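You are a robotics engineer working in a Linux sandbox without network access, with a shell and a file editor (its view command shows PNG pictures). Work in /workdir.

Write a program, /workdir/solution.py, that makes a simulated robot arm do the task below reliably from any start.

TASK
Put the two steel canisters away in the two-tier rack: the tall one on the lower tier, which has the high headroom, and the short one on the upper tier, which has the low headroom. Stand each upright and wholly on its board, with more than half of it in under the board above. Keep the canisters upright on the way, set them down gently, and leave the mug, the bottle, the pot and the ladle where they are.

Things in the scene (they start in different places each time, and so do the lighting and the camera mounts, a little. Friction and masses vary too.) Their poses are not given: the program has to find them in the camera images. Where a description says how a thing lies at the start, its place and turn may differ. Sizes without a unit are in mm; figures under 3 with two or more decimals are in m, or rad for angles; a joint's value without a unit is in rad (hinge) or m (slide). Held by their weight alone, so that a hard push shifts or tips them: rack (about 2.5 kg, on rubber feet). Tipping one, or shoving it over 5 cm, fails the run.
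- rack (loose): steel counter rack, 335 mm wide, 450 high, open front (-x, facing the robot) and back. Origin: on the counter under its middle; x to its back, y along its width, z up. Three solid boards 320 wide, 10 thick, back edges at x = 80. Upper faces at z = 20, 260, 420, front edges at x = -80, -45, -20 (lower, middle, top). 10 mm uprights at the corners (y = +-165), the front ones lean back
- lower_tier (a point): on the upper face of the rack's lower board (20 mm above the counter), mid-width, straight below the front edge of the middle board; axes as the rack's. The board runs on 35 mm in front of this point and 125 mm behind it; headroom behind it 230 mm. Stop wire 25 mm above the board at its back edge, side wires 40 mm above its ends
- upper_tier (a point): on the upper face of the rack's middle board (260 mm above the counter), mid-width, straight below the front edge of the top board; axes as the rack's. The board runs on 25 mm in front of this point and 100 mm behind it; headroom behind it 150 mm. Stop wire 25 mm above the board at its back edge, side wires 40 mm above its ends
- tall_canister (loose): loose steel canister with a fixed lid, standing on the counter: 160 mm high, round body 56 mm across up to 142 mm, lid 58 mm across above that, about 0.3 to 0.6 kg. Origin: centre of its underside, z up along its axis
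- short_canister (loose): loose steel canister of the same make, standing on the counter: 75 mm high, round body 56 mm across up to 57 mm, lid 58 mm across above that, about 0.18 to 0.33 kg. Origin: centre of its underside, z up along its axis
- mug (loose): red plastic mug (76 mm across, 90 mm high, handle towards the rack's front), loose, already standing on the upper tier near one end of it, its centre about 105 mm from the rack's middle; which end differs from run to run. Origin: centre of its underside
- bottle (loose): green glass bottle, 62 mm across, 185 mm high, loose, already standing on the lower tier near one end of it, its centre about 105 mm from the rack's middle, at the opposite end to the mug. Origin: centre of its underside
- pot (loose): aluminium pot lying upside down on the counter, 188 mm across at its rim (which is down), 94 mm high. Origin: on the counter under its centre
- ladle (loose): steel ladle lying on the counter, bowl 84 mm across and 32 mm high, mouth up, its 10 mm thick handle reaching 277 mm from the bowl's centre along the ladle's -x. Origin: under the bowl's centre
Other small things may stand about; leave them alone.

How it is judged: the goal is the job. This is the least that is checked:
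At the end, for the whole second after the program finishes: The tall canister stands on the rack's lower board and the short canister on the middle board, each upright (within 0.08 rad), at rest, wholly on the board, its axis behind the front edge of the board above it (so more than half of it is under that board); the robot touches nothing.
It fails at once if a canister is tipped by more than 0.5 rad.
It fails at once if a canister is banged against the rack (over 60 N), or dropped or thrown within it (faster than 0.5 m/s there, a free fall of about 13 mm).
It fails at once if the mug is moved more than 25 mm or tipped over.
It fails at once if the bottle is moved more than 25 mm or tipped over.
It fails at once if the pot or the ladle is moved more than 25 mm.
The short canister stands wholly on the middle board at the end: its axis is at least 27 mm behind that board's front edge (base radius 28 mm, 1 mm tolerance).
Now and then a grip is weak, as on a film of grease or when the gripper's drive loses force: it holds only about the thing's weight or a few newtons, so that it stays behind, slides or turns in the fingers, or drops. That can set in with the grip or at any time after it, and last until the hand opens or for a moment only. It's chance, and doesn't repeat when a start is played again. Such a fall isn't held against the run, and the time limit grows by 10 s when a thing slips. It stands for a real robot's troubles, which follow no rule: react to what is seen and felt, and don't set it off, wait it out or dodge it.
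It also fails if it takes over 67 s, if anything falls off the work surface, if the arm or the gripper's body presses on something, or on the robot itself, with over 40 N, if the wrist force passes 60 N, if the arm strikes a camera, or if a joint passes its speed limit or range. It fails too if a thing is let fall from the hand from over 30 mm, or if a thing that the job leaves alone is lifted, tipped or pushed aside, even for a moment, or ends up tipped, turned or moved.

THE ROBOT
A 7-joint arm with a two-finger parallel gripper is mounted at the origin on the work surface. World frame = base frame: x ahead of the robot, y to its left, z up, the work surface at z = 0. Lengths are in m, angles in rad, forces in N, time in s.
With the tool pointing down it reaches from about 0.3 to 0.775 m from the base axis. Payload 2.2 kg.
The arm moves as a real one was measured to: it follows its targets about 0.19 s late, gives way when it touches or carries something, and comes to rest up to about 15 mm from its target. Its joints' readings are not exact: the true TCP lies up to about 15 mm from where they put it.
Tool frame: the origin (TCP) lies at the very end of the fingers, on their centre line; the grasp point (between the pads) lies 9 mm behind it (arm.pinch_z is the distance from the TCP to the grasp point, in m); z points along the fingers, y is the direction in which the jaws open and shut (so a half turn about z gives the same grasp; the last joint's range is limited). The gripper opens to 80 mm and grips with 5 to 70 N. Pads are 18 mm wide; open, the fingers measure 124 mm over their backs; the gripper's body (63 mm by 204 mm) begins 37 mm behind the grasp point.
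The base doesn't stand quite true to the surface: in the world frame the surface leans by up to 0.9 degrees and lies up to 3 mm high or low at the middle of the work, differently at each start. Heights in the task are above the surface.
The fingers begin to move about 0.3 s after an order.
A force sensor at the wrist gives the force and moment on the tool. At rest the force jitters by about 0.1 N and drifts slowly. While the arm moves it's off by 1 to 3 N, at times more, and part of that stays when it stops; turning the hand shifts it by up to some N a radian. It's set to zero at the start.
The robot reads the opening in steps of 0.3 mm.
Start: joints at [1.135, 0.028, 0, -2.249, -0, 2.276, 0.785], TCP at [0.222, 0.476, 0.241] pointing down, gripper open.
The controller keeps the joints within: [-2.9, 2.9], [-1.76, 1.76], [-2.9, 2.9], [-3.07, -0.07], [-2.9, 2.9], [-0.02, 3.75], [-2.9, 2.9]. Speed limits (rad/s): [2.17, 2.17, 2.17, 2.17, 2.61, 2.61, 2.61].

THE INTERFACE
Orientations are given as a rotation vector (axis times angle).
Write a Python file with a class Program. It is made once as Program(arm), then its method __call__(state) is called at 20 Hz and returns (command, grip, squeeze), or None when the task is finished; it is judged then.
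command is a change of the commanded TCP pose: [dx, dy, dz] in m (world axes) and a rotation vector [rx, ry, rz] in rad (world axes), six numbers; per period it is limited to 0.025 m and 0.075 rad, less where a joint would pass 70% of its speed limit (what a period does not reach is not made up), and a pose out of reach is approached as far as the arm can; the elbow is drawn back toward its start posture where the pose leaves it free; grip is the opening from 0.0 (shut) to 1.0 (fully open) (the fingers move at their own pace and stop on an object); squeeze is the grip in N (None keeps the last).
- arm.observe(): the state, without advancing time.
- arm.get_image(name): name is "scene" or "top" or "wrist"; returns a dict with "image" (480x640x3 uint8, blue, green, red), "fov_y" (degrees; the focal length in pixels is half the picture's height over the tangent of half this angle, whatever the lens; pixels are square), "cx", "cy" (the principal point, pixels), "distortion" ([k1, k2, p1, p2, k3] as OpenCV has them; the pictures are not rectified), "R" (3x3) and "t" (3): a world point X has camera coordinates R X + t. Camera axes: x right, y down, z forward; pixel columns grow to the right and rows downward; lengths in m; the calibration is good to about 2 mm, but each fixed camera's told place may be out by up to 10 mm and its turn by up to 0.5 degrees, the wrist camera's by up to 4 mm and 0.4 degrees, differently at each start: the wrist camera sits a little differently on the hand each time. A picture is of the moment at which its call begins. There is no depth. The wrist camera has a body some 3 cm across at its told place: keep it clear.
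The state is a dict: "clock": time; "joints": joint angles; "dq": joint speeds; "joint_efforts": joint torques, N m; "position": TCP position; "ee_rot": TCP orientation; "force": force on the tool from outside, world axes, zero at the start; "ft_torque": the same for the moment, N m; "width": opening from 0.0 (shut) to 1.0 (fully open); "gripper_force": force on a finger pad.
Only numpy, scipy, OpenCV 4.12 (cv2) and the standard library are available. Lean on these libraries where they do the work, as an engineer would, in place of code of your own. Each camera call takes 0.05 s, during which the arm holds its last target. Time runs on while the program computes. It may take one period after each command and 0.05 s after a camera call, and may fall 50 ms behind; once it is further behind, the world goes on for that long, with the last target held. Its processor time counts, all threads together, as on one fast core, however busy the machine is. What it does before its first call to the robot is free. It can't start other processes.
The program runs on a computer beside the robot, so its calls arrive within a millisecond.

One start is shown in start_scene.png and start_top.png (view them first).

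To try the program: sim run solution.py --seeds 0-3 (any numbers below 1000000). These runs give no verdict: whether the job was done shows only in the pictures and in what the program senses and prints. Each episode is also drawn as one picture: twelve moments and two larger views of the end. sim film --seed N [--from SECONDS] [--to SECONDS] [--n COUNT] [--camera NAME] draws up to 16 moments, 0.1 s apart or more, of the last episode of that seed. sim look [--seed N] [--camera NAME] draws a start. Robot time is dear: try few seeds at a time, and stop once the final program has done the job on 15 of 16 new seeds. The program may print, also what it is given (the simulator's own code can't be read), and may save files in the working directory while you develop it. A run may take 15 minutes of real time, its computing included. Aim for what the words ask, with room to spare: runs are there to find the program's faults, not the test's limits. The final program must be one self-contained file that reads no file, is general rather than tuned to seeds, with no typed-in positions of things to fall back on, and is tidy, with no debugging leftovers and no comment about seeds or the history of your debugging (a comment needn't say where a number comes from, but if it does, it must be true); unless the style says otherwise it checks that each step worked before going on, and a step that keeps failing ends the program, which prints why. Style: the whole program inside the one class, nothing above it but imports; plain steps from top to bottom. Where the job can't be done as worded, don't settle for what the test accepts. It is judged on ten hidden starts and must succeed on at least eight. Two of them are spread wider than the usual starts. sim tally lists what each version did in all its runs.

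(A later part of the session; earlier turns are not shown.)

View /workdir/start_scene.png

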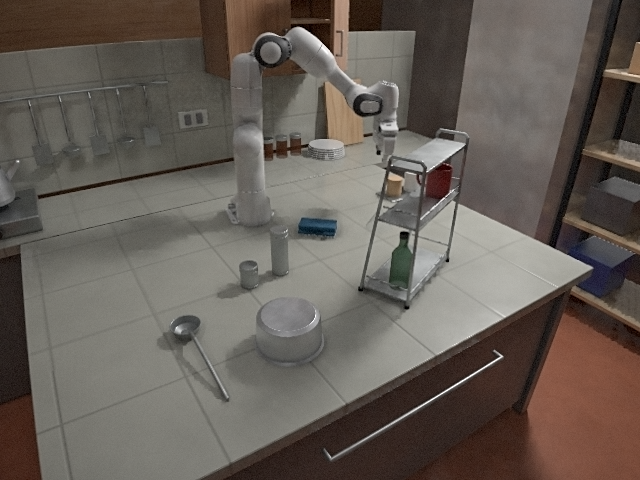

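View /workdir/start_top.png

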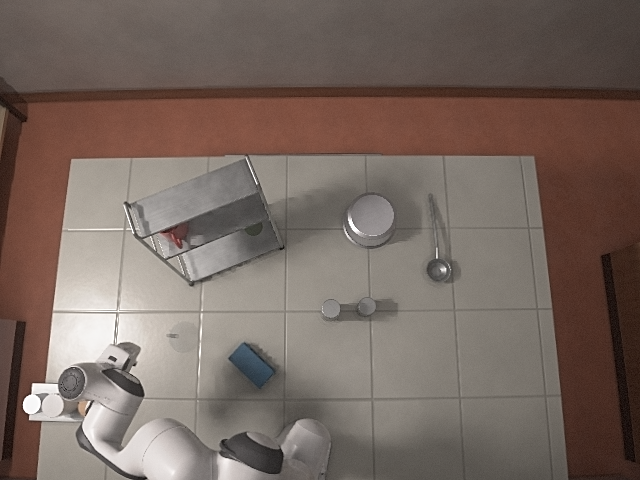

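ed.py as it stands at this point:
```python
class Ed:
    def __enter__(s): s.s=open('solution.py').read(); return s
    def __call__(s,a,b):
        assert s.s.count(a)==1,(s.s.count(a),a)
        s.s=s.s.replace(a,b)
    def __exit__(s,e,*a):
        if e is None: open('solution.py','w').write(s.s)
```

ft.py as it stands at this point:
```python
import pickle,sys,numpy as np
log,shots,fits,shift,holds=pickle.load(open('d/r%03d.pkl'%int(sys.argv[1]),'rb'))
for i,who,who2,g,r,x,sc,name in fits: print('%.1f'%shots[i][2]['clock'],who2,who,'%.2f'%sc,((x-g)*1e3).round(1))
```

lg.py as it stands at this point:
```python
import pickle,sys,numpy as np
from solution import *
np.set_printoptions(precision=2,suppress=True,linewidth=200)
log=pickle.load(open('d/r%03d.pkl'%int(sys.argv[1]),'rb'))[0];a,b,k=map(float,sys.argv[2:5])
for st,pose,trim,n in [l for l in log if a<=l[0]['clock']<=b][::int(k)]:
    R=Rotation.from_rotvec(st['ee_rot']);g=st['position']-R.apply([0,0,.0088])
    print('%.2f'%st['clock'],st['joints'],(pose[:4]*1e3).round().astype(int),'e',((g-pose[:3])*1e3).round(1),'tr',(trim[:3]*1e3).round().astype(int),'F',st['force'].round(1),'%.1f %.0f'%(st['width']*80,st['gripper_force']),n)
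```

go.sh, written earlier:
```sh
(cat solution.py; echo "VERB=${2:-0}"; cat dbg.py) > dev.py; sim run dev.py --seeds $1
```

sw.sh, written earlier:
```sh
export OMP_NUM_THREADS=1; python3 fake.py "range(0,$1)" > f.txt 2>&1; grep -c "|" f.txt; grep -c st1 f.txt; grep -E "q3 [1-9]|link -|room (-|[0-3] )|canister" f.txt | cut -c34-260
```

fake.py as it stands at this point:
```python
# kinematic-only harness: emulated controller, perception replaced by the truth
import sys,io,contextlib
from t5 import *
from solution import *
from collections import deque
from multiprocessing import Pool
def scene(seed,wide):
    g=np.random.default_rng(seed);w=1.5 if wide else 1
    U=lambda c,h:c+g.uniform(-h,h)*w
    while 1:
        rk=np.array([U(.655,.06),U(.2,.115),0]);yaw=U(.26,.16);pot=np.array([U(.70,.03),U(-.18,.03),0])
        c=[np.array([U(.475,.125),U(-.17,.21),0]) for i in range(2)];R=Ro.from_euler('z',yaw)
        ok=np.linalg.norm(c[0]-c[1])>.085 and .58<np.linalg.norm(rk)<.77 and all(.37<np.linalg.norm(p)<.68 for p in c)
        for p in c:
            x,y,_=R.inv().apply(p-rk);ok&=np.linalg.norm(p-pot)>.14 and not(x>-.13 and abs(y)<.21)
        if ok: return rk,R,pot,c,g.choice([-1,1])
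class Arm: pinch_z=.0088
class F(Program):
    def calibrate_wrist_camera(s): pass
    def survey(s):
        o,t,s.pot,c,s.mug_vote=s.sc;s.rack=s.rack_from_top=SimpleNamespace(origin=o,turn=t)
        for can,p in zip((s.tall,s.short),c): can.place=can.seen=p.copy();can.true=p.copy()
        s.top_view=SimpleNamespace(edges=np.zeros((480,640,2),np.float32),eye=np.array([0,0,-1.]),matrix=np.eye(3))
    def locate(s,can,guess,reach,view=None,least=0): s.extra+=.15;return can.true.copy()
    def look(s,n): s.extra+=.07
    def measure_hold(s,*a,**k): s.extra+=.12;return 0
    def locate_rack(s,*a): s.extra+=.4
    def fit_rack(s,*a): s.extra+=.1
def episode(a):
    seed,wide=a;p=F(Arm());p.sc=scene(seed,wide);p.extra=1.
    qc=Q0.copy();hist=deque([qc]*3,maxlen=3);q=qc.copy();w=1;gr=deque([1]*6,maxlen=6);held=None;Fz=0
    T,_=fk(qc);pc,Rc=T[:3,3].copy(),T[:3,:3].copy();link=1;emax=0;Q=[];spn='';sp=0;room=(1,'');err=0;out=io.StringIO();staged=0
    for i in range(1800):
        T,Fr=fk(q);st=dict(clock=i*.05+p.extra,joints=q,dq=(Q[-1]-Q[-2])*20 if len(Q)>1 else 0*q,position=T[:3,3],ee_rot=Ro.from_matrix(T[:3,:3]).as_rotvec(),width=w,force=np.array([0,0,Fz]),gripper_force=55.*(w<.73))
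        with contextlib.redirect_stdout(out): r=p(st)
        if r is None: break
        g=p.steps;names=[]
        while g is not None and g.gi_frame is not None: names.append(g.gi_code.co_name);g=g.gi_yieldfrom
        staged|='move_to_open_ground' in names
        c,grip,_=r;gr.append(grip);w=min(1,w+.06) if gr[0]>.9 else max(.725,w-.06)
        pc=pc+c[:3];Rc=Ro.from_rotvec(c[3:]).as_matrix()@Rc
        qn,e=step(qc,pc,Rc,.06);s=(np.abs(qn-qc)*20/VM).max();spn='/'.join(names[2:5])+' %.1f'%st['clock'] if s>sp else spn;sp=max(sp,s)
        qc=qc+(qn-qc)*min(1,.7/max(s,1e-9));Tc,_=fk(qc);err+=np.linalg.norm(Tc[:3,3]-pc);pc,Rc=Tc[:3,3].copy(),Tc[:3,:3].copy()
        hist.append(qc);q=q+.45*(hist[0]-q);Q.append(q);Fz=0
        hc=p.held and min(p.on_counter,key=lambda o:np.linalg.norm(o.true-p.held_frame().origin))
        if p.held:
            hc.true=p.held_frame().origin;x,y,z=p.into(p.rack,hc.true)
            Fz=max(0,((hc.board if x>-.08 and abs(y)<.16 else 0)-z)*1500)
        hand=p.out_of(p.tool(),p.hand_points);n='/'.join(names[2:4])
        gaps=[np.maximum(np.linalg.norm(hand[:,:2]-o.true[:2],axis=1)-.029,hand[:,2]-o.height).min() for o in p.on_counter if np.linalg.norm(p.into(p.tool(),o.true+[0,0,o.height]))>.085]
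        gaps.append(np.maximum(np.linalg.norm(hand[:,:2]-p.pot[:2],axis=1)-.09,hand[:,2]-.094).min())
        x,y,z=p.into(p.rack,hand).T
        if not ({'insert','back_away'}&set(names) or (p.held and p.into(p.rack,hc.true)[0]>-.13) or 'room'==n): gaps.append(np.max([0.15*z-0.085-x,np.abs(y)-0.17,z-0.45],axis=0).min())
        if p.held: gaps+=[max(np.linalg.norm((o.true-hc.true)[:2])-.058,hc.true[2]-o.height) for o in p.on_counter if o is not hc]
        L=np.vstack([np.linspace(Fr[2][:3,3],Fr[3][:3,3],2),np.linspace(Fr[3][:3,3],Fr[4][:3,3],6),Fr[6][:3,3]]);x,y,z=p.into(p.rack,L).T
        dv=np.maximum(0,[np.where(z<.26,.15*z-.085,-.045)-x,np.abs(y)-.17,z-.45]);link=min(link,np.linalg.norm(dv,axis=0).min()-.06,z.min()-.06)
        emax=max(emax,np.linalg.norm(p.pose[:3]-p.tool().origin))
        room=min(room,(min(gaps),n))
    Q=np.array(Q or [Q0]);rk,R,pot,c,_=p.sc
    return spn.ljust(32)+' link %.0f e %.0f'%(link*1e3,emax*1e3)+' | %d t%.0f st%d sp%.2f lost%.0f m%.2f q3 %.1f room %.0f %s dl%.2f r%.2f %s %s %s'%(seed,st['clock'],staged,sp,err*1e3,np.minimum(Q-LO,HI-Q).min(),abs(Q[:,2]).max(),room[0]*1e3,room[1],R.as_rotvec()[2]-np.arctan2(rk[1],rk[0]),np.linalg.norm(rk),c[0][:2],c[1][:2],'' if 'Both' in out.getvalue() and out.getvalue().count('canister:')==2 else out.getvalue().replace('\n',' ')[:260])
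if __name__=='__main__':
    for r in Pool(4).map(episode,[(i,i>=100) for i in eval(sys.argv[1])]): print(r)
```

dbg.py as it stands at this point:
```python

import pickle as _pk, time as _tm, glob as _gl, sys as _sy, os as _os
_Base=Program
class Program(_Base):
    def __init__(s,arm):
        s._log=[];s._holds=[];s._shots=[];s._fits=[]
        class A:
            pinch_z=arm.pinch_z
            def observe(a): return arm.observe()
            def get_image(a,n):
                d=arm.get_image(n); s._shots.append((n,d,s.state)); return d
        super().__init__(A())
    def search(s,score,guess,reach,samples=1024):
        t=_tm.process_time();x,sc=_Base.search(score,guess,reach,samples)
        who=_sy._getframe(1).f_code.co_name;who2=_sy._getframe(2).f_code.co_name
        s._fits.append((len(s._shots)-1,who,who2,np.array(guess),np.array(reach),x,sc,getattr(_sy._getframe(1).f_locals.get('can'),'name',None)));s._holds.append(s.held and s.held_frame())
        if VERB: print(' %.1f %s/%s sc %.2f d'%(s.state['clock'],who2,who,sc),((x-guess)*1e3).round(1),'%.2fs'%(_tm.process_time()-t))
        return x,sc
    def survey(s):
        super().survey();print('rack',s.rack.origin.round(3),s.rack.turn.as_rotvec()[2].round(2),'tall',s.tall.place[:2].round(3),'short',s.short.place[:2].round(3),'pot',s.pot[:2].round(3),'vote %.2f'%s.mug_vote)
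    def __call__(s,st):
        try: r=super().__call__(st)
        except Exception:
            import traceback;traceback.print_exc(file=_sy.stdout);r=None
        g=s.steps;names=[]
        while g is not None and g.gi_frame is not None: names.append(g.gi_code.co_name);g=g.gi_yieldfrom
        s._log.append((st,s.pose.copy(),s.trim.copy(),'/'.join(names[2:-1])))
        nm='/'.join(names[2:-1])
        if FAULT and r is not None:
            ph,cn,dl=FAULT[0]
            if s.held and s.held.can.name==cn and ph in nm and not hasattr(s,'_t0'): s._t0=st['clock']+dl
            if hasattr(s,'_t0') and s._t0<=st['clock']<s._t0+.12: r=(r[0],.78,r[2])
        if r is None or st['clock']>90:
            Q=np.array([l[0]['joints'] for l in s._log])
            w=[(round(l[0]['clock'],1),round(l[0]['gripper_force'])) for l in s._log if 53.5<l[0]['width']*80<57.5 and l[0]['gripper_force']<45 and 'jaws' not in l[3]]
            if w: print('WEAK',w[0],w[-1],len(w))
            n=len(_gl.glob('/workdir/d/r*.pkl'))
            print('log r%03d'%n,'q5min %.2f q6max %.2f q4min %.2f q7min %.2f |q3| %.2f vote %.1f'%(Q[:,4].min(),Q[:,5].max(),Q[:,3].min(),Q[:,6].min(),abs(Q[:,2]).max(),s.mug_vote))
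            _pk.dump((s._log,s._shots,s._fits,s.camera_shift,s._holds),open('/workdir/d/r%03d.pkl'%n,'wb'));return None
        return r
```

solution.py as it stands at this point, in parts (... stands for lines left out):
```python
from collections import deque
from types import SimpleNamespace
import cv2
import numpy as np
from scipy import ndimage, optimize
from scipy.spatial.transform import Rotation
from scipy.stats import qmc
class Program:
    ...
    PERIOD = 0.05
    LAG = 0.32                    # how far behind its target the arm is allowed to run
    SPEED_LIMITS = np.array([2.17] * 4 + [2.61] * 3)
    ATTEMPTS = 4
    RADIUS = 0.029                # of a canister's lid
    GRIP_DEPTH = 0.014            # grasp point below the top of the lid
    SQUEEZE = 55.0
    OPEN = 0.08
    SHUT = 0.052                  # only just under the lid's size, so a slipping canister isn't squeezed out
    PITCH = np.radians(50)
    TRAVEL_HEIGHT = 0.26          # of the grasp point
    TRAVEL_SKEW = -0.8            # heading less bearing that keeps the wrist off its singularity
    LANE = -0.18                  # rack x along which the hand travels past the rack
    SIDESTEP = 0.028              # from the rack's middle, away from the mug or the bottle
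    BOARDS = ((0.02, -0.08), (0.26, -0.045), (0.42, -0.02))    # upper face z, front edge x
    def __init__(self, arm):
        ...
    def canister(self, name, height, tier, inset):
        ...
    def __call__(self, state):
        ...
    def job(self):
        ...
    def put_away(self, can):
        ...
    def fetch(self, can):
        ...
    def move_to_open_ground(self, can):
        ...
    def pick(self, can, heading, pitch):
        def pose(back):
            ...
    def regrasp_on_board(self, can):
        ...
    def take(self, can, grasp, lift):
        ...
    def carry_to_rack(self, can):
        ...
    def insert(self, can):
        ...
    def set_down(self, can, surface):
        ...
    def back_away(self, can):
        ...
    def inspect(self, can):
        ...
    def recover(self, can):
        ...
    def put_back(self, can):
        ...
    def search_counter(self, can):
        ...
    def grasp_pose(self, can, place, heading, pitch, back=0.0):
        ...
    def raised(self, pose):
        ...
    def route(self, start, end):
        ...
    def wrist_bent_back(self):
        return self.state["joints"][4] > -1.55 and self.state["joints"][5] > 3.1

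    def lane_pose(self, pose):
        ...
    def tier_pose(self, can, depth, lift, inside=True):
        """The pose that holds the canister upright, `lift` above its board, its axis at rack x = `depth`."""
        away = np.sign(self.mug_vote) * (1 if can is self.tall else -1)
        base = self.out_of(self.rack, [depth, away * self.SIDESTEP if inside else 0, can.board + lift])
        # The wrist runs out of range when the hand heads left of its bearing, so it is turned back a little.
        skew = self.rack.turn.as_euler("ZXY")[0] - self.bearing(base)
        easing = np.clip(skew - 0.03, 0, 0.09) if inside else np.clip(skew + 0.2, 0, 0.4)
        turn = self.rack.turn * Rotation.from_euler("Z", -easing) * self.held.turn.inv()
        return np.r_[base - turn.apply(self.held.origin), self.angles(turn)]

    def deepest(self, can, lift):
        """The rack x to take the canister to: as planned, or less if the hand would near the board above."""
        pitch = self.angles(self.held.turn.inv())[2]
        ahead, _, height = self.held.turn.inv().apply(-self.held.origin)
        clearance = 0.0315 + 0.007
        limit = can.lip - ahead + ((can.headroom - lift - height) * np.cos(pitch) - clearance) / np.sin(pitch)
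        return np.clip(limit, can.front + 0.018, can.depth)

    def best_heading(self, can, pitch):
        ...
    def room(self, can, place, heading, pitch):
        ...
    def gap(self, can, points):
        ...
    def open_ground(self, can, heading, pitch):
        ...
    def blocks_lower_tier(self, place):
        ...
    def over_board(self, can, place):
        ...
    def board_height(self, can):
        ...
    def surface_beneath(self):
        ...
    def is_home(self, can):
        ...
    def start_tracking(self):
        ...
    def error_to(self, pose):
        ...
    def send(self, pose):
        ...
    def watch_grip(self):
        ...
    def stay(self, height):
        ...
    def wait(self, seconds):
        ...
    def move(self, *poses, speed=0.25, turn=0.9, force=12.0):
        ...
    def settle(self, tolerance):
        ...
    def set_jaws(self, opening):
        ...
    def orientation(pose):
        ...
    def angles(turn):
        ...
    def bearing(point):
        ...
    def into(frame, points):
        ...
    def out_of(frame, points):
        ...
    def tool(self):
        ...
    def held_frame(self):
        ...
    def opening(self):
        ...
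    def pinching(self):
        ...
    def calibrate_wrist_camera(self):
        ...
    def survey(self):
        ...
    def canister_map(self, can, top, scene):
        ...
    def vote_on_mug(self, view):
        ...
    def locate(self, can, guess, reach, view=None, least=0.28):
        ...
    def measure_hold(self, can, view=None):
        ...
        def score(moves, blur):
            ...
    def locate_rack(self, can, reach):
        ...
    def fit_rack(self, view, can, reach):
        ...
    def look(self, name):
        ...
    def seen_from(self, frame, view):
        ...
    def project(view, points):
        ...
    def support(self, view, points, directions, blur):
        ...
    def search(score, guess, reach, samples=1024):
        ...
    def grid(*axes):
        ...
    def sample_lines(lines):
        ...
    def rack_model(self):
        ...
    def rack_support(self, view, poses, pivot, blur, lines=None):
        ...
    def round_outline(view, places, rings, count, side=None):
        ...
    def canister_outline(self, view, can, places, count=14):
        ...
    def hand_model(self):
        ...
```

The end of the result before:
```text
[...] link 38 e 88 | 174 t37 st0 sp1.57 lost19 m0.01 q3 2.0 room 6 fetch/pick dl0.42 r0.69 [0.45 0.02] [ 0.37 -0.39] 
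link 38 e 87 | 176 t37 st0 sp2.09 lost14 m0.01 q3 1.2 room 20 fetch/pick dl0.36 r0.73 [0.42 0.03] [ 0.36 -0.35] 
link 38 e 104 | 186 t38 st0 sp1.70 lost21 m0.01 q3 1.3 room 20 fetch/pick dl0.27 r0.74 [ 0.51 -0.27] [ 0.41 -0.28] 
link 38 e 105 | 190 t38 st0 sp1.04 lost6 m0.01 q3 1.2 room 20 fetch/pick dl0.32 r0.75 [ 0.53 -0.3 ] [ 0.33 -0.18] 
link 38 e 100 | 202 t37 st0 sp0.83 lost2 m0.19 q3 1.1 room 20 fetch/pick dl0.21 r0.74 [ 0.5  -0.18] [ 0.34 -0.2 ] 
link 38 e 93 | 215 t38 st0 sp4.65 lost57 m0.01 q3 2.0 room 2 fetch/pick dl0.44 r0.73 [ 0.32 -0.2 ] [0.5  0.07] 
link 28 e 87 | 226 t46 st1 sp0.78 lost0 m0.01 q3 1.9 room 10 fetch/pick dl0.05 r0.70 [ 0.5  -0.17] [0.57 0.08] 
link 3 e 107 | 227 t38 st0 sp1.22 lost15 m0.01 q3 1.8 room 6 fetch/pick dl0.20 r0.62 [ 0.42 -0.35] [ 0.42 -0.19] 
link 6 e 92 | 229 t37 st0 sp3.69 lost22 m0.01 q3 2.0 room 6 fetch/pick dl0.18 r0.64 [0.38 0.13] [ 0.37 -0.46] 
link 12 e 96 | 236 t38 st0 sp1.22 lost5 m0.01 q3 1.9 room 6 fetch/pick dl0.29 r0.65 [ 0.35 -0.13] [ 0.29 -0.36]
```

```bash
cd /workdir; python3 - <<'E'
d=open('fake.py').read()
d=d.replace("        emax=max(emax,np.linalg.norm(p.pose[:3]-p.tool().origin))","""        x,y,z=p.into(p.rack,p.out_of(p.tool(),BODY)).T
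        for zz,xf in p.BOARDS: emax=min(emax,np.linalg.norm(np.maximum(0,[xf-x,np.abs(y)-.16,np.abs(z-zz+.005)-.005]),axis=0).min())
        emax=min(emax,np.hypot(x-(.15*z-.083),np.abs(y)-.165).min()-.005)
        if p.held: tilt=max(tilt,np.arccos(min(1,p.held_frame().turn.as_matrix()[2,2])))
        if len(sys.argv)>2 and i%6==0: print('%.1f'%st['clock'],q,p.pose,names[2:5])""").replace("emax=0;","emax=1;tilt=0;").replace("' link %.0f e %.0f'%(link*1e3,emax*1e3)","' link %.0f body %.0f tilt %.2f'%(link*1e3,emax*1e3,tilt)")
d=d.replace("class Arm:","BODY=Program.grid([-.0315,.0315],np.linspace(-.102,.102,9),np.linspace(-.037,-.11,20))\nclass Arm:")
open('fake.py','w').write(d)
E
export OMP_NUM_THREADS=1; python3 fake.py "[0,1,2,3,16,81,90,98,118,119,132,159,174,215,227,229,236]" | cut -c1-150;  python3 fake.py "[117]" v | sed -n 42,72p | cut -c1-150
```

```text
fetch/pick/move 21.6             link 39 body 9 tilt 0.00 | 0 t37 st0 sp0.50 lost0 m0.64 q3 0.4 room 22 fetch/pick dl-0.27 r0.76 [ 0.53 -0.31] [ 0.57 
fetch/pick/move 19.6             link 39 body 9 tilt 0.00 | 1 t35 st0 sp0.44 lost0 m0.34 q3 0.3 room 23 fetch/pick dl-0.29 r0.72 [ 0.46 -0.03] [ 0.45 
back_away/move/send 36.3         link 13 body 2 tilt 0.00 | 2 t37 st0 sp0.75 lost0 m0.18 q3 0.4 room 6 fetch/pick dl0.12 r0.64 [ 0.53 -0.3 ] [ 0.36 -0
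back_away/move/send 33.8         link 5 body 2 tilt 0.00 | 3 t35 st0 sp0.74 lost0 m0.01 q3 0.5 room 6 fetch/pick dl0.13 r0.62 [ 0.46 -0.18] [ 0.39 -0.
insert/move/send 31.9            link 20 body 2 tilt 0.00 | 16 t37 st0 sp3.61 lost44 m0.01 q3 2.1 room 6 fetch/pick dl0.18 r0.66 [ 0.45 -0.32] [ 0.45 
insert/move/send 32.4            link 19 body 2 tilt 0.00 | 81 t37 st0 sp4.31 lost28 m0.01 q3 2.1 room 6 fetch/pick dl0.19 r0.66 [ 0.48 -0.18] [ 0.37 
back_away/move/send 37.4         link 2 body 2 tilt 0.00 | 90 t39 st0 sp2.01 lost23 m0.01 q3 1.7 room 6 fetch/pick dl0.18 r0.61 [ 0.52 -0.26] [ 0.56 -
carry_to_rack/move/send 34.8     link 19 body 9 tilt 0.02 | 98 t45 st1 sp1.16 lost19 m0.01 q3 2.0 room 15 fetch/move_to_open_ground dl-0.08 r0.65 [0.4
carry_to_rack/move/send 30.6     link 38 body 2 tilt 0.01 | 118 t37 st0 sp1.85 lost39 m0.01 q3 1.9 room 20 fetch/pick dl0.34 r0.73 [ 0.42 -0.15] [0.42
carry_to_rack/move/send 33.2     link 38 body 2 tilt 0.00 | 119 t39 st0 sp1.14 lost3 m0.01 q3 1.1 room 20 fetch/pick dl0.34 r0.74 [ 0.52 -0.26] [ 0.34
carry_to_rack/move/send 30.2     link 38 body 2 tilt 0.00 | 132 t36 st0 sp1.70 lost9 m0.01 q3 1.1 room 20 fetch/pick dl0.34 r0.74 [0.59 0.01] [ 0.44 -
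carry_to_rack/move/send 30.3     link 38 body 2 tilt 0.00 | 159 t36 st0 sp4.64 lost43 m0.01 q3 2.1 room 6 fetch/pick dl0.34 r0.70 [0.37 0.04] [ 0.46 -
carry_to_rack/move/send 30.6     link 38 body 2 tilt 0.00 | 174 t37 st0 sp1.57 lost19 m0.01 q3 2.0 room 6 fetch/pick dl0.42 r0.69 [0.45 0.02] [ 0.37 -
carry_to_rack/move/send 13.8     link 38 body 2 tilt 0.01 | 215 t38 st0 sp4.65 lost57 m0.01 q3 2.0 room 2 fetch/pick dl0.44 r0.73 [ 0.32 -0.2 ] [0.5  
insert/move/send 33.7            link 3 body 2 tilt 0.00 | 227 t38 st0 sp1.22 lost15 m0.01 q3 1.8 room 6 fetch/pick dl0.20 r0.62 [ 0.42 -0.35] [ 0.42 
insert/move/send 32.9            link 6 body 2 tilt 0.00 | 229 t37 st0 sp3.69 lost22 m0.01 q3 2.0 room 6 fetch/pick dl0.18 r0.64 [0.38 0.13] [ 0.37 -0
carry_to_rack/move/send 32.0     link 12 body 2 tilt 0.00 | 236 t38 st0 sp1.22 lost5 m0.01 q3 1.9 room 6 fetch/pick dl0.29 r0.65 [ 0.35 -0.13] [ 0.29 
14.8 [ 0.15  0.7  -0.32 -1.57 -2.03  3.55 -0.41] [0.7  0.05 0.17 0.22 0.   0.87] ['insert', 'set_down', 'send']
15.1 [ 0.12  0.7  -0.28 -1.57 -2.05  3.53 -0.4 ] [0.7  0.05 0.16 0.22 0.   0.87] ['insert', 'set_down', 'send']
15.4 [ 0.1   0.71 -0.25 -1.56 -2.08  3.52 -0.39] [0.7  0.05 0.16 0.22 0.   0.87] ['insert', 'set_down', 'send']
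15.8 [ 0.09  0.7  -0.24 -1.56 -2.1   3.51 -0.37] [0.7  0.05 0.16 0.22 0.   0.87] ['insert', 'set_down', 'set_jaws']
16.1 [ 0.08  0.71 -0.22 -1.55 -2.12  3.51 -0.36] [0.69 0.04 0.16 0.22 0.   0.87] ['back_away', 'move', 'send']
16.4 [ 0.01  0.63 -0.14 -1.67 -2.13  3.45 -0.39] [0.67 0.04 0.17 0.14 0.   0.87] ['back_away', 'move', 'send']
16.7 [ 0.07  0.56 -0.2  -1.77 -2.13  3.39 -0.3 ] [0.65 0.03 0.18 0.01 0.   0.87] ['back_away', 'move', 'send']
17.0 [ 0.21  0.49 -0.34 -1.87 -2.09  3.34 -0.22] [ 0.63  0.02  0.19 -0.12  0.    0.87] ['back_away', 'move', 'send']
17.3 [ 0.36  0.47 -0.5  -1.93 -2.05  3.33 -0.17] [ 0.63  0.02  0.19 -0.13  0.    0.87] ['back_away', 'wait', 'send']
17.9 [ 0.47  0.47 -0.62 -1.95 -2.01  3.34 -0.14] [ 0.62  0.02  0.19 -0.19  0.    0.87] ['fetch', 'pick', 'move']
18.2 [ 0.81  0.56 -0.99 -1.97 -2.    3.43  0.06] [ 0.61  0.02  0.21 -0.34  0.    0.87] ['fetch', 'pick', 'move']
18.5 [ 1.03  0.7  -1.24 -1.95 -2.09  3.54  0.38] [ 0.59  0.01  0.23 -0.55  0.    0.87] ['fetch', 'pick', 'move']
18.8 [ 1.17  0.87 -1.43 -1.92 -2.2   3.69  0.76] [ 0.57 -0.    0.25 -0.72  0.    0.87] ['fetch', 'pick', 'move']
19.1 [ 1.16  0.86 -1.41 -1.86 -2.49  3.73  1.15] [ 0.55 -0.05  0.26 -0.91  0.    0.87] ['fetch', 'pick', 'move']
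19.4 [ 1.08  0.79 -1.33 -1.83 -2.74  3.74  1.43] [ 0.54 -0.11  0.26 -1.02 -0.    0.87] ['fetch', 'pick', 'move']
19.7 [ 0.96  0.74 -1.27 -1.84 -2.92  3.74  1.62] [ 0.51 -0.19  0.26 -1.19 -0.    0.87] ['fetch', 'pick', 'move']
20.0 [ 0.84  0.73 -1.29 -1.86 -2.92  3.74  1.64] [ 0.47 -0.27  0.26 -1.37 -0.    0.87] ['fetch', 'pick', 'move']
20.3 [ 0.7   0.75 -1.28 -1.88 -2.92  3.73  1.67] [ 0.44 -0.32  0.23 -1.49 -0.    0.87] ['fetch', 'pick', 'move']
20.6 [ 0.56  0.81 -1.17 -1.9  -2.92  3.64  1.74] [ 0.43 -0.32  0.14 -1.51 -0.    0.87] ['fetch', 'pick', 'move']
20.9 [ 0.48  0.87 -1.07 -1.91 -2.92  3.57  1.81] [ 0.43 -0.32  0.12 -1.51 -0.    0.87] ['fetch', 'pick', 'move']
21.2 [ 0.45  0.89 -1.04 -1.9  -2.92  3.55  1.83] [ 0.43 -0.32  0.12 -1.51 -0.    0.87] ['fetch', 'pick', 'settle']
21.7 [ 0.43  0.91 -1.03 -1.89 -2.92  3.54  1.84] [ 0.43 -0.33  0.11 -1.51 -0.    0.87] ['fetch', 'pick', 'move']
22.0 [ 0.36  0.94 -0.98 -1.85 -2.92  3.51  1.84] [ 0.43 -0.35  0.08 -1.51  0.    0.87] ['fetch', 'pick', 'move']
22.3 [ 0.33  0.96 -0.96 -1.84 -2.92  3.5   1.84] [ 0.43 -0.35  0.08 -1.51  0.    0.87] ['fetch', 'pick', 'settle']
22.6 [ 0.31  0.97 -0.95 -1.82 -2.92  3.5   1.84] [ 0.43 -0.35  0.08 -1.51  0.    0.87] ['fetch', 'pick', 'take']
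23.0 [ 0.28  0.99 -0.93 -1.8  -2.92  3.49  1.84] [ 0.43 -0.37  0.07 -1.51  0.    0.87] ['fetch', 'pick', 'take']
23.3 [ 0.25  1.01 -0.91 -1.78 -2.92  3.48  1.84] [ 0.43 -0.37  0.06 -1.51  0.    0.87] ['fetch', 'pick', 'take']
23.6 [ 0.23  1.02 -0.9  -1.77 -2.92  3.47  1.84] [ 0.43 -0.37  0.06 -1.51  0.    0.87] ['fetch', 'pick', 'take']
23.9 [ 0.23  1.02 -0.9  -1.76 -2.92  3.47  1.84] [ 0.43 -0.37  0.06 -1.51  0.    0.87] ['fetch', 'pick', 'take']
24.2 [ 0.23  1.02 -0.9  -1.76 -2.92  3.47  1.84] [ 0.43 -0.37  0.06 -1.51  0.    0.87] ['fetch', 'pick', 'take']
24.6 [ 0.23  1.01 -0.9  -1.77 -2.92  3.48  1.83] [ 0.43 -0.37  0.08 -1.51  0.    0.87] ['fetch', 'pick', 'take']
```

```bash
cd /workdir; python3 - <<'E'
from ed import Ed
with Ed() as rep:
  rep('''        return self.state["joints"][4] > -1.55 and self.state["joints"][5] > 3.1
''','''        """Whether a long reach to the lower tier has left the wrist bent up past the forearm's line."""
        _, _, swivel, _, twist, bend, _ = self.state["joints"]
        return bend > 3.1 and (twist > -1.55 or swivel < 0)
''')
  rep('''        # The wrist runs out of range when the hand heads left of its bearing, so it is turned back a little.
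        skew = self.rack.turn.as_euler("ZXY")[0] - self.bearing(base)
        easing = np.clip(skew - 0.03, 0, 0.09) if inside else np.clip(skew + 0.2, 0, 0.4)
        turn = self.rack.turn * Rotation.from_euler("Z", -easing) * self.held.turn.inv()
        return np.r_[base - turn.apply(self.held.origin), self.angles(turn)]
''','''        turn = self.rack.turn * Rotation.from_euler("Z", -self.easing(base, inside)) * self.held.turn.inv()
        return np.r_[base - turn.apply(self.held.origin), self.angles(turn)]

    def easing(self, point, inside=True):
        """How far to turn the hand right of square to the rack; the wrist runs out of range to the left."""
        skew = self.rack.turn.as_euler("ZXY")[0] - self.bearing(point)
        return np.clip(skew - 0.03, 0, 0.09) if inside else np.clip(skew + 0.2, 0, 0.4)
''')
  rep('''        clearance = 0.0315 + 0.007
''','''        ahead += 0.05 * self.easing(self.pose)    # a turned hand leads with one of its ends
        clearance = 0.0315 + 0.007                # half the hand's thickness, and a margin
''')
d=open('dbg.py').read()
d=d.replace("            Q=np.array","            s.arm.get_image('scene');s.arm.get_image('top')\n            Q=np.array")
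open('dbg.py','w').write(d)
E
bash sw.sh 240 | grep -E "canister|^[0-9]"; bash go.sh 17 0 "('carry_to_rack/move','tall',1.8)";  bash go.sh 18 0 "('carry_to_rack/move','short',2.3)"; bash go.sh 19 0 "('insert/move','short',0.7)"; bash go.sh 20 0 "('insert/move','tall',0.45)"
```

```text
240
54
link 46 body 9 tilt 0.00 | 169 t17 st0 sp0.35 lost0 m0.16 q3 0.2 room 45 fetch/pick dl-0.36 r0.68 [ 0.4 -0. ] [0.62 0.13] 16.9 s, tall canister: stands 14 mm behind the edge above. 16.9 s, short canister: the hand has no room t
seed 17: ran (34.13 s, 1.68 s of it while the program computed)
  peaks (forces smoothed over 0.04 s; joint_speed as a share of its limit): {'wrist_N': 6.29, 'joint_speed': 0.35}
  printed:
    rack [0.638 0.205 0.   ] 0.2 tall [ 0.5   -0.115] short [ 0.38  -0.195] pot [ 0.678 -0.208] vote 1.18
    10.2 s, tall canister: it left the jaws.
    18.1 s, tall canister: it is not standing where it was expected.
    25.4 s, tall canister: it is not standing where it was expected.
    32.7 s, tall canister: it is not standing where it was expected.
    Giving up: the tall canister failed 4 times.
    WEAK (10.1, 0) (10.1, 0) 2
    log r021 q5min -1.48 q6max 2.95 q4min -2.78 q7min -1.16 |q3| 0.48 vote 1.2
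1 run
seed 18: ran (48.88 s, 1.78 s of it while the program computed)
  peaks (forces smoothed over 0.04 s; joint_speed as a share of its limit): {'wrist_N': 5.46, 'joint_speed': 0.57}
  printed:
    rack [0.618 0.262 0.   ] 0.13 tall [ 0.465 -0.03 ] short [ 0.42 -0.33] pot [ 0.67 -0.2 ] vote 0.35
    15.7 s, tall canister: stands 17 mm behind the edge above.
    25.9 s, short canister: it left the jaws.
    33.3 s, short canister: it is not standing where it was expected.
    39.8 s, short canister: it is not standing where it was expected.
    47.4 s, short canister: it is not standing where it was expected.
    Giving up: the short canister failed 4 times.
    WEAK (25.8, 0) (25.8, 0) 2
    log r022 q5min -1.86 q6max 2.98 q4min -3.06 q7min -1.10 |q3| 0.56 vote 1.3
1 run
seed 19: ran (34.29 s, 1.04 s of it while the program computed)
  peaks (forces smoothed over 0.04 s; joint_speed as a share of its limit): {'wrist_N': 5.7, 'joint_speed': 0.52}
  printed:
    rack [0.649 0.233 0.   ] 0.12 tall [ 0.525 -0.27 ] short [ 0.57  -0.085] pot [ 0.71  -0.176] vote 1.48
    17.4 s, tall canister: stands 18 mm behind the edge above.
    30.7 s, short canister: the grip went weak.
    32.8 s, short canister: stands 14 mm behind the edge above.
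    Both canisters are put away.
    log r023 q5min -2.21 q6max 3.03 q4min -2.59 q7min -1.80 |q3| 0.45 vote 6.4
1 run
seed 20: ran (21.22 s, 1.52 s of it while the program computed)
  peaks (forces smoothed over 0.04 s; joint_speed as a share of its limit): {'wrist_N': 4.12, 'joint_speed': 0.56}
  printed:
    rack [0.557 0.241 0.   ] 0.26 tall [ 0.49  -0.085] short [ 0.445 -0.37 ] pot [ 0.678 -0.208] vote 1.46
    13.3 s, tall canister: the grip went weak.
    17.4 s, tall canister: it is not seen standing on the counter.
    18.5 s, tall canister: it is not seen standing on the counter.
    19.6 s, tall canister: it is not seen standing on the counter.
    Giving up: the tall canister failed 4 times.
    log r024 q5min -2.10 q6max 3.11 q4min -2.80 q7min -0.93 |q3| 0.35 vote 3.1
1 run
```

```bash
cd /workdir; ls -t pics | head -5; python3 - <<'E'
import pickle,cv2,numpy as np
rows=[]
for n in (21,22,24):
    sh=pickle.load(open('d/r%03d.pkl'%n,'rb'))[1]
    t=[s for s in sh if s[0]=='top'][1];sc=[s for s in sh if s[0]=='scene'][1]
    w=[s for s in sh if s[0]=='wrist' and s[2]['clock']<t[2]['clock']][-1]
    rows.append(np.hstack([cv2.resize(t[1]['image'][120:420,100:500],(640,480)),cv2.resize(sc[1]['image'][110:410,110:510],(640,480)),w[1]['image']]))
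cv2.imwrite('a.png',np.vstack(rows))
E
python3 ft.py 24 | tail -8; python3 lg.py 24 12.4 15.6 2 | cut -c42-
```

View /workdir/a.png

```text
film_34_20.png
film_33_19.png
film_32_18.png
film_31_17.png
part_1_16.png
11.2 locate_rack fit_rack 0.20 [  9.1   0.6   1.5 -25.  -22.8  11.2]
12.6 locate_rack measure_hold 0.41 [-0.2  0.2  7.9  0. ]
12.6 locate_rack fit_rack 0.16 [ 1.  -0.3  0.3 -0.3 -2.3 -1.8]
13.4 set_down measure_hold 0.35 [-3.5  0.6 -2.5  0. ]
13.4 set_down measure_hold 0.42 [-3.8  0.4 -2.4 18.1]
15.2 recover locate 0.32 [  9.9  10.1 -22.8]
17.6 recover locate 0.27 [73.5 80.2 12.4]
18.7 recover locate 0.28 [72.2 80.9 11.8]
3 -0.2 ] [476 253 181 269] e [-5.  -4.9  2.2] tr [4 4 7] F [-0.4 -1.6 -4. ] 56.1 55 carry_to_rack/settle
3 -0.2 ] [476 253 181 269] e [-3.2 -2.1  0.2] tr [4 4 7] F [-0.6 -1.5 -4.5] 56.1 55 carry_to_rack/settle
2 -0.2 ] [478 253 180 269] e [-4.1 -0.5  1. ] tr [5 5 7] F [-0.5 -1.9 -4.1] 56.1 55 insert/move
2 -0.2 ] [484 255 178 268] e [-8.7 -1.   3.7] tr [5 4 7] F [-0.8 -1.8 -4.1] 56.1 55 insert/move
1 -0.2 ] [489 256 175 268] e [-12.5  -1.9   6.2] tr [5 4 6] F [-1.1 -1.7 -4.1] 56.1 55 insert/move
1 -0.2 ] [494 257 173 268] e [-14.7  -2.8   7.8] tr [5 3 6] F [-0.8 -1.6 -3.4] 56.1 55 insert/move
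1 -0.2 ] [500 259 173 268] e [-16.1  -3.7   6.8] tr [4 3 6] F [-0.7 -1.3 -3.6] 56.1 55 insert/move
1 -0.2 ] [506 260 173 268] e [-17.3  -4.5   4.5] tr [4 3 6] F [-0.8 -1.7 -4.1] 56.1 55 insert/move
  -0.2 ] [512 262 173 267] e [-18.1  -4.8   2.5] tr [4 3 5] F [-0.8 -1.8 -3.3] 56.1 55 insert/move
  -0.21] [499 259 173 267] e [0.  0.  0.9] tr [4 3 5] F [-1.4 -1.6 -1.5] 58.3 0 recover/put_back/set_down
  -0.22] [507 260 175 267] e [0. 0. 1.] tr [4 3 5] F [ 0.9 -1.8  0. ] 61.9 0 recover/put_back/set_down/set_jaws/wait
  -0.22] [507 260 175 267] e [-0.2  2.   1.6] tr [4 3 4] F [-0.5 -1.8 -0.1] 56.1 55 recover/put_back/set_down/set_jaws/wait
  -0.24] [507 260 175 267] e [0.2 2.3 1.7] tr [4 2 4] F [-0.6 -1.6 -2.3] 56.1 55 recover/put_back/set_down/set_jaws/wait
  -0.26] [507 260 175 267] e [0.8 2.4 1.7] tr [3 1 3] F [-0.7 -1.3 -2.4] 56.1 55 recover/put_back/set_down/set_jaws/wait
  -0.27] [507 260 175 267] e [1.5 1.8 1.9] tr [3 1 3] F [-0.7 -1.5 -0.8] 62.4 0 recover/put_back/set_down/set_jaws/wait
  -0.27] [507 260 175 267] e [2.2 0.7 2.1] tr [2 0 2] F [-0.6 -1.9 -0.7] 71.7 0 recover/put_back/set_down/set_jaws/wait
  -0.28] [505 260 176 267] e [4.8 0.7 1.5] tr [2 0 1] F [-0.5 -1.7 -0.9] 78.7 0 recover/back_away/move
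  -0.28] [494 257 179 267] e [15.6  3.6 -1.8] tr [1 0 1] F [-0.3 -1.7 -0.5] 80.0 0 recover/back_away/move
  -0.28] [481 254 183 259] e [26.7  7.5 -6.5] tr [0 0 0] F [ 0.2 -1.4 -0.3] 80.0 0 recover/back_away/move
  -0.28] [470 251 187 240] e [ 32.9  10.5 -12.7] tr [1 0 0] F [ 0.8 -1.4 -0.4] 80.0 0 recover/back_away/move
  -0.28] [458 247 191 218] e [ 35.7  12.1 -17.2] tr [ 2 -1  1] F [-0.2 -2.1 -1.5] 80.0 0 recover/back_away/move
  -0.28] [446 244 195 197] e [ 37.6  13.  -18.2] tr [ 2 -1  3] F [ 0.1 -2.1 -0.8] 80.0 0 recover/back_away/move
  -0.28] [436 242 198 179] e [ 37.6  12.4 -15.8] tr [ 2 -2  5] F [ 0.3 -1.8 -1.4] 80.0 0 recover/back_away/move
  -0.27] [434 241 199 175] e [ 29.2   8.6 -10.2] tr [ 1 -3  5] F [-0.8 -1.9 -0.5] 80.0 0 recover/back_away/move
9 -0.27] [434 241 199 175] e [18.2  4.5 -4.5] tr [ 0 -3  5] F [-0.5 -2.1 -0.2] 80.0 0 recover/back_away/wait
7 -0.26] [434 241 199 175] e [ 9.5  2.1 -0.6] tr [-1 -3  5] F [-0.5 -1.9 -0.1] 80.0 0 recover/back_away/wait
6 -0.26] [434 241 199 175] e [4.2 1.  1.4] tr [-3 -4  5] F [-1.3 -2.1 -0.2] 80.0 0 recover/back_away/wait
6 -0.26] [432 241 201 159] e [ 2.3  0.1 -0.9] tr [-3 -4  4] F [-0.8 -1.3 -0.4] 80.0 0 recover/search_counter/move
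6 -0.26] [427 239 206 122] e [ 6.1  0.5 -6.6] tr [-3 -3  4] F [-0.6 -1.6 -0.6] 80.0 0 recover/search_counter/move
5 -0.26] [420 237 214  65] e [ 13.3   2.2 -14.5] tr [-3 -3  4] F [-0.4 -1.8 -0.9] 80.0 0 recover/search_counter/move
```

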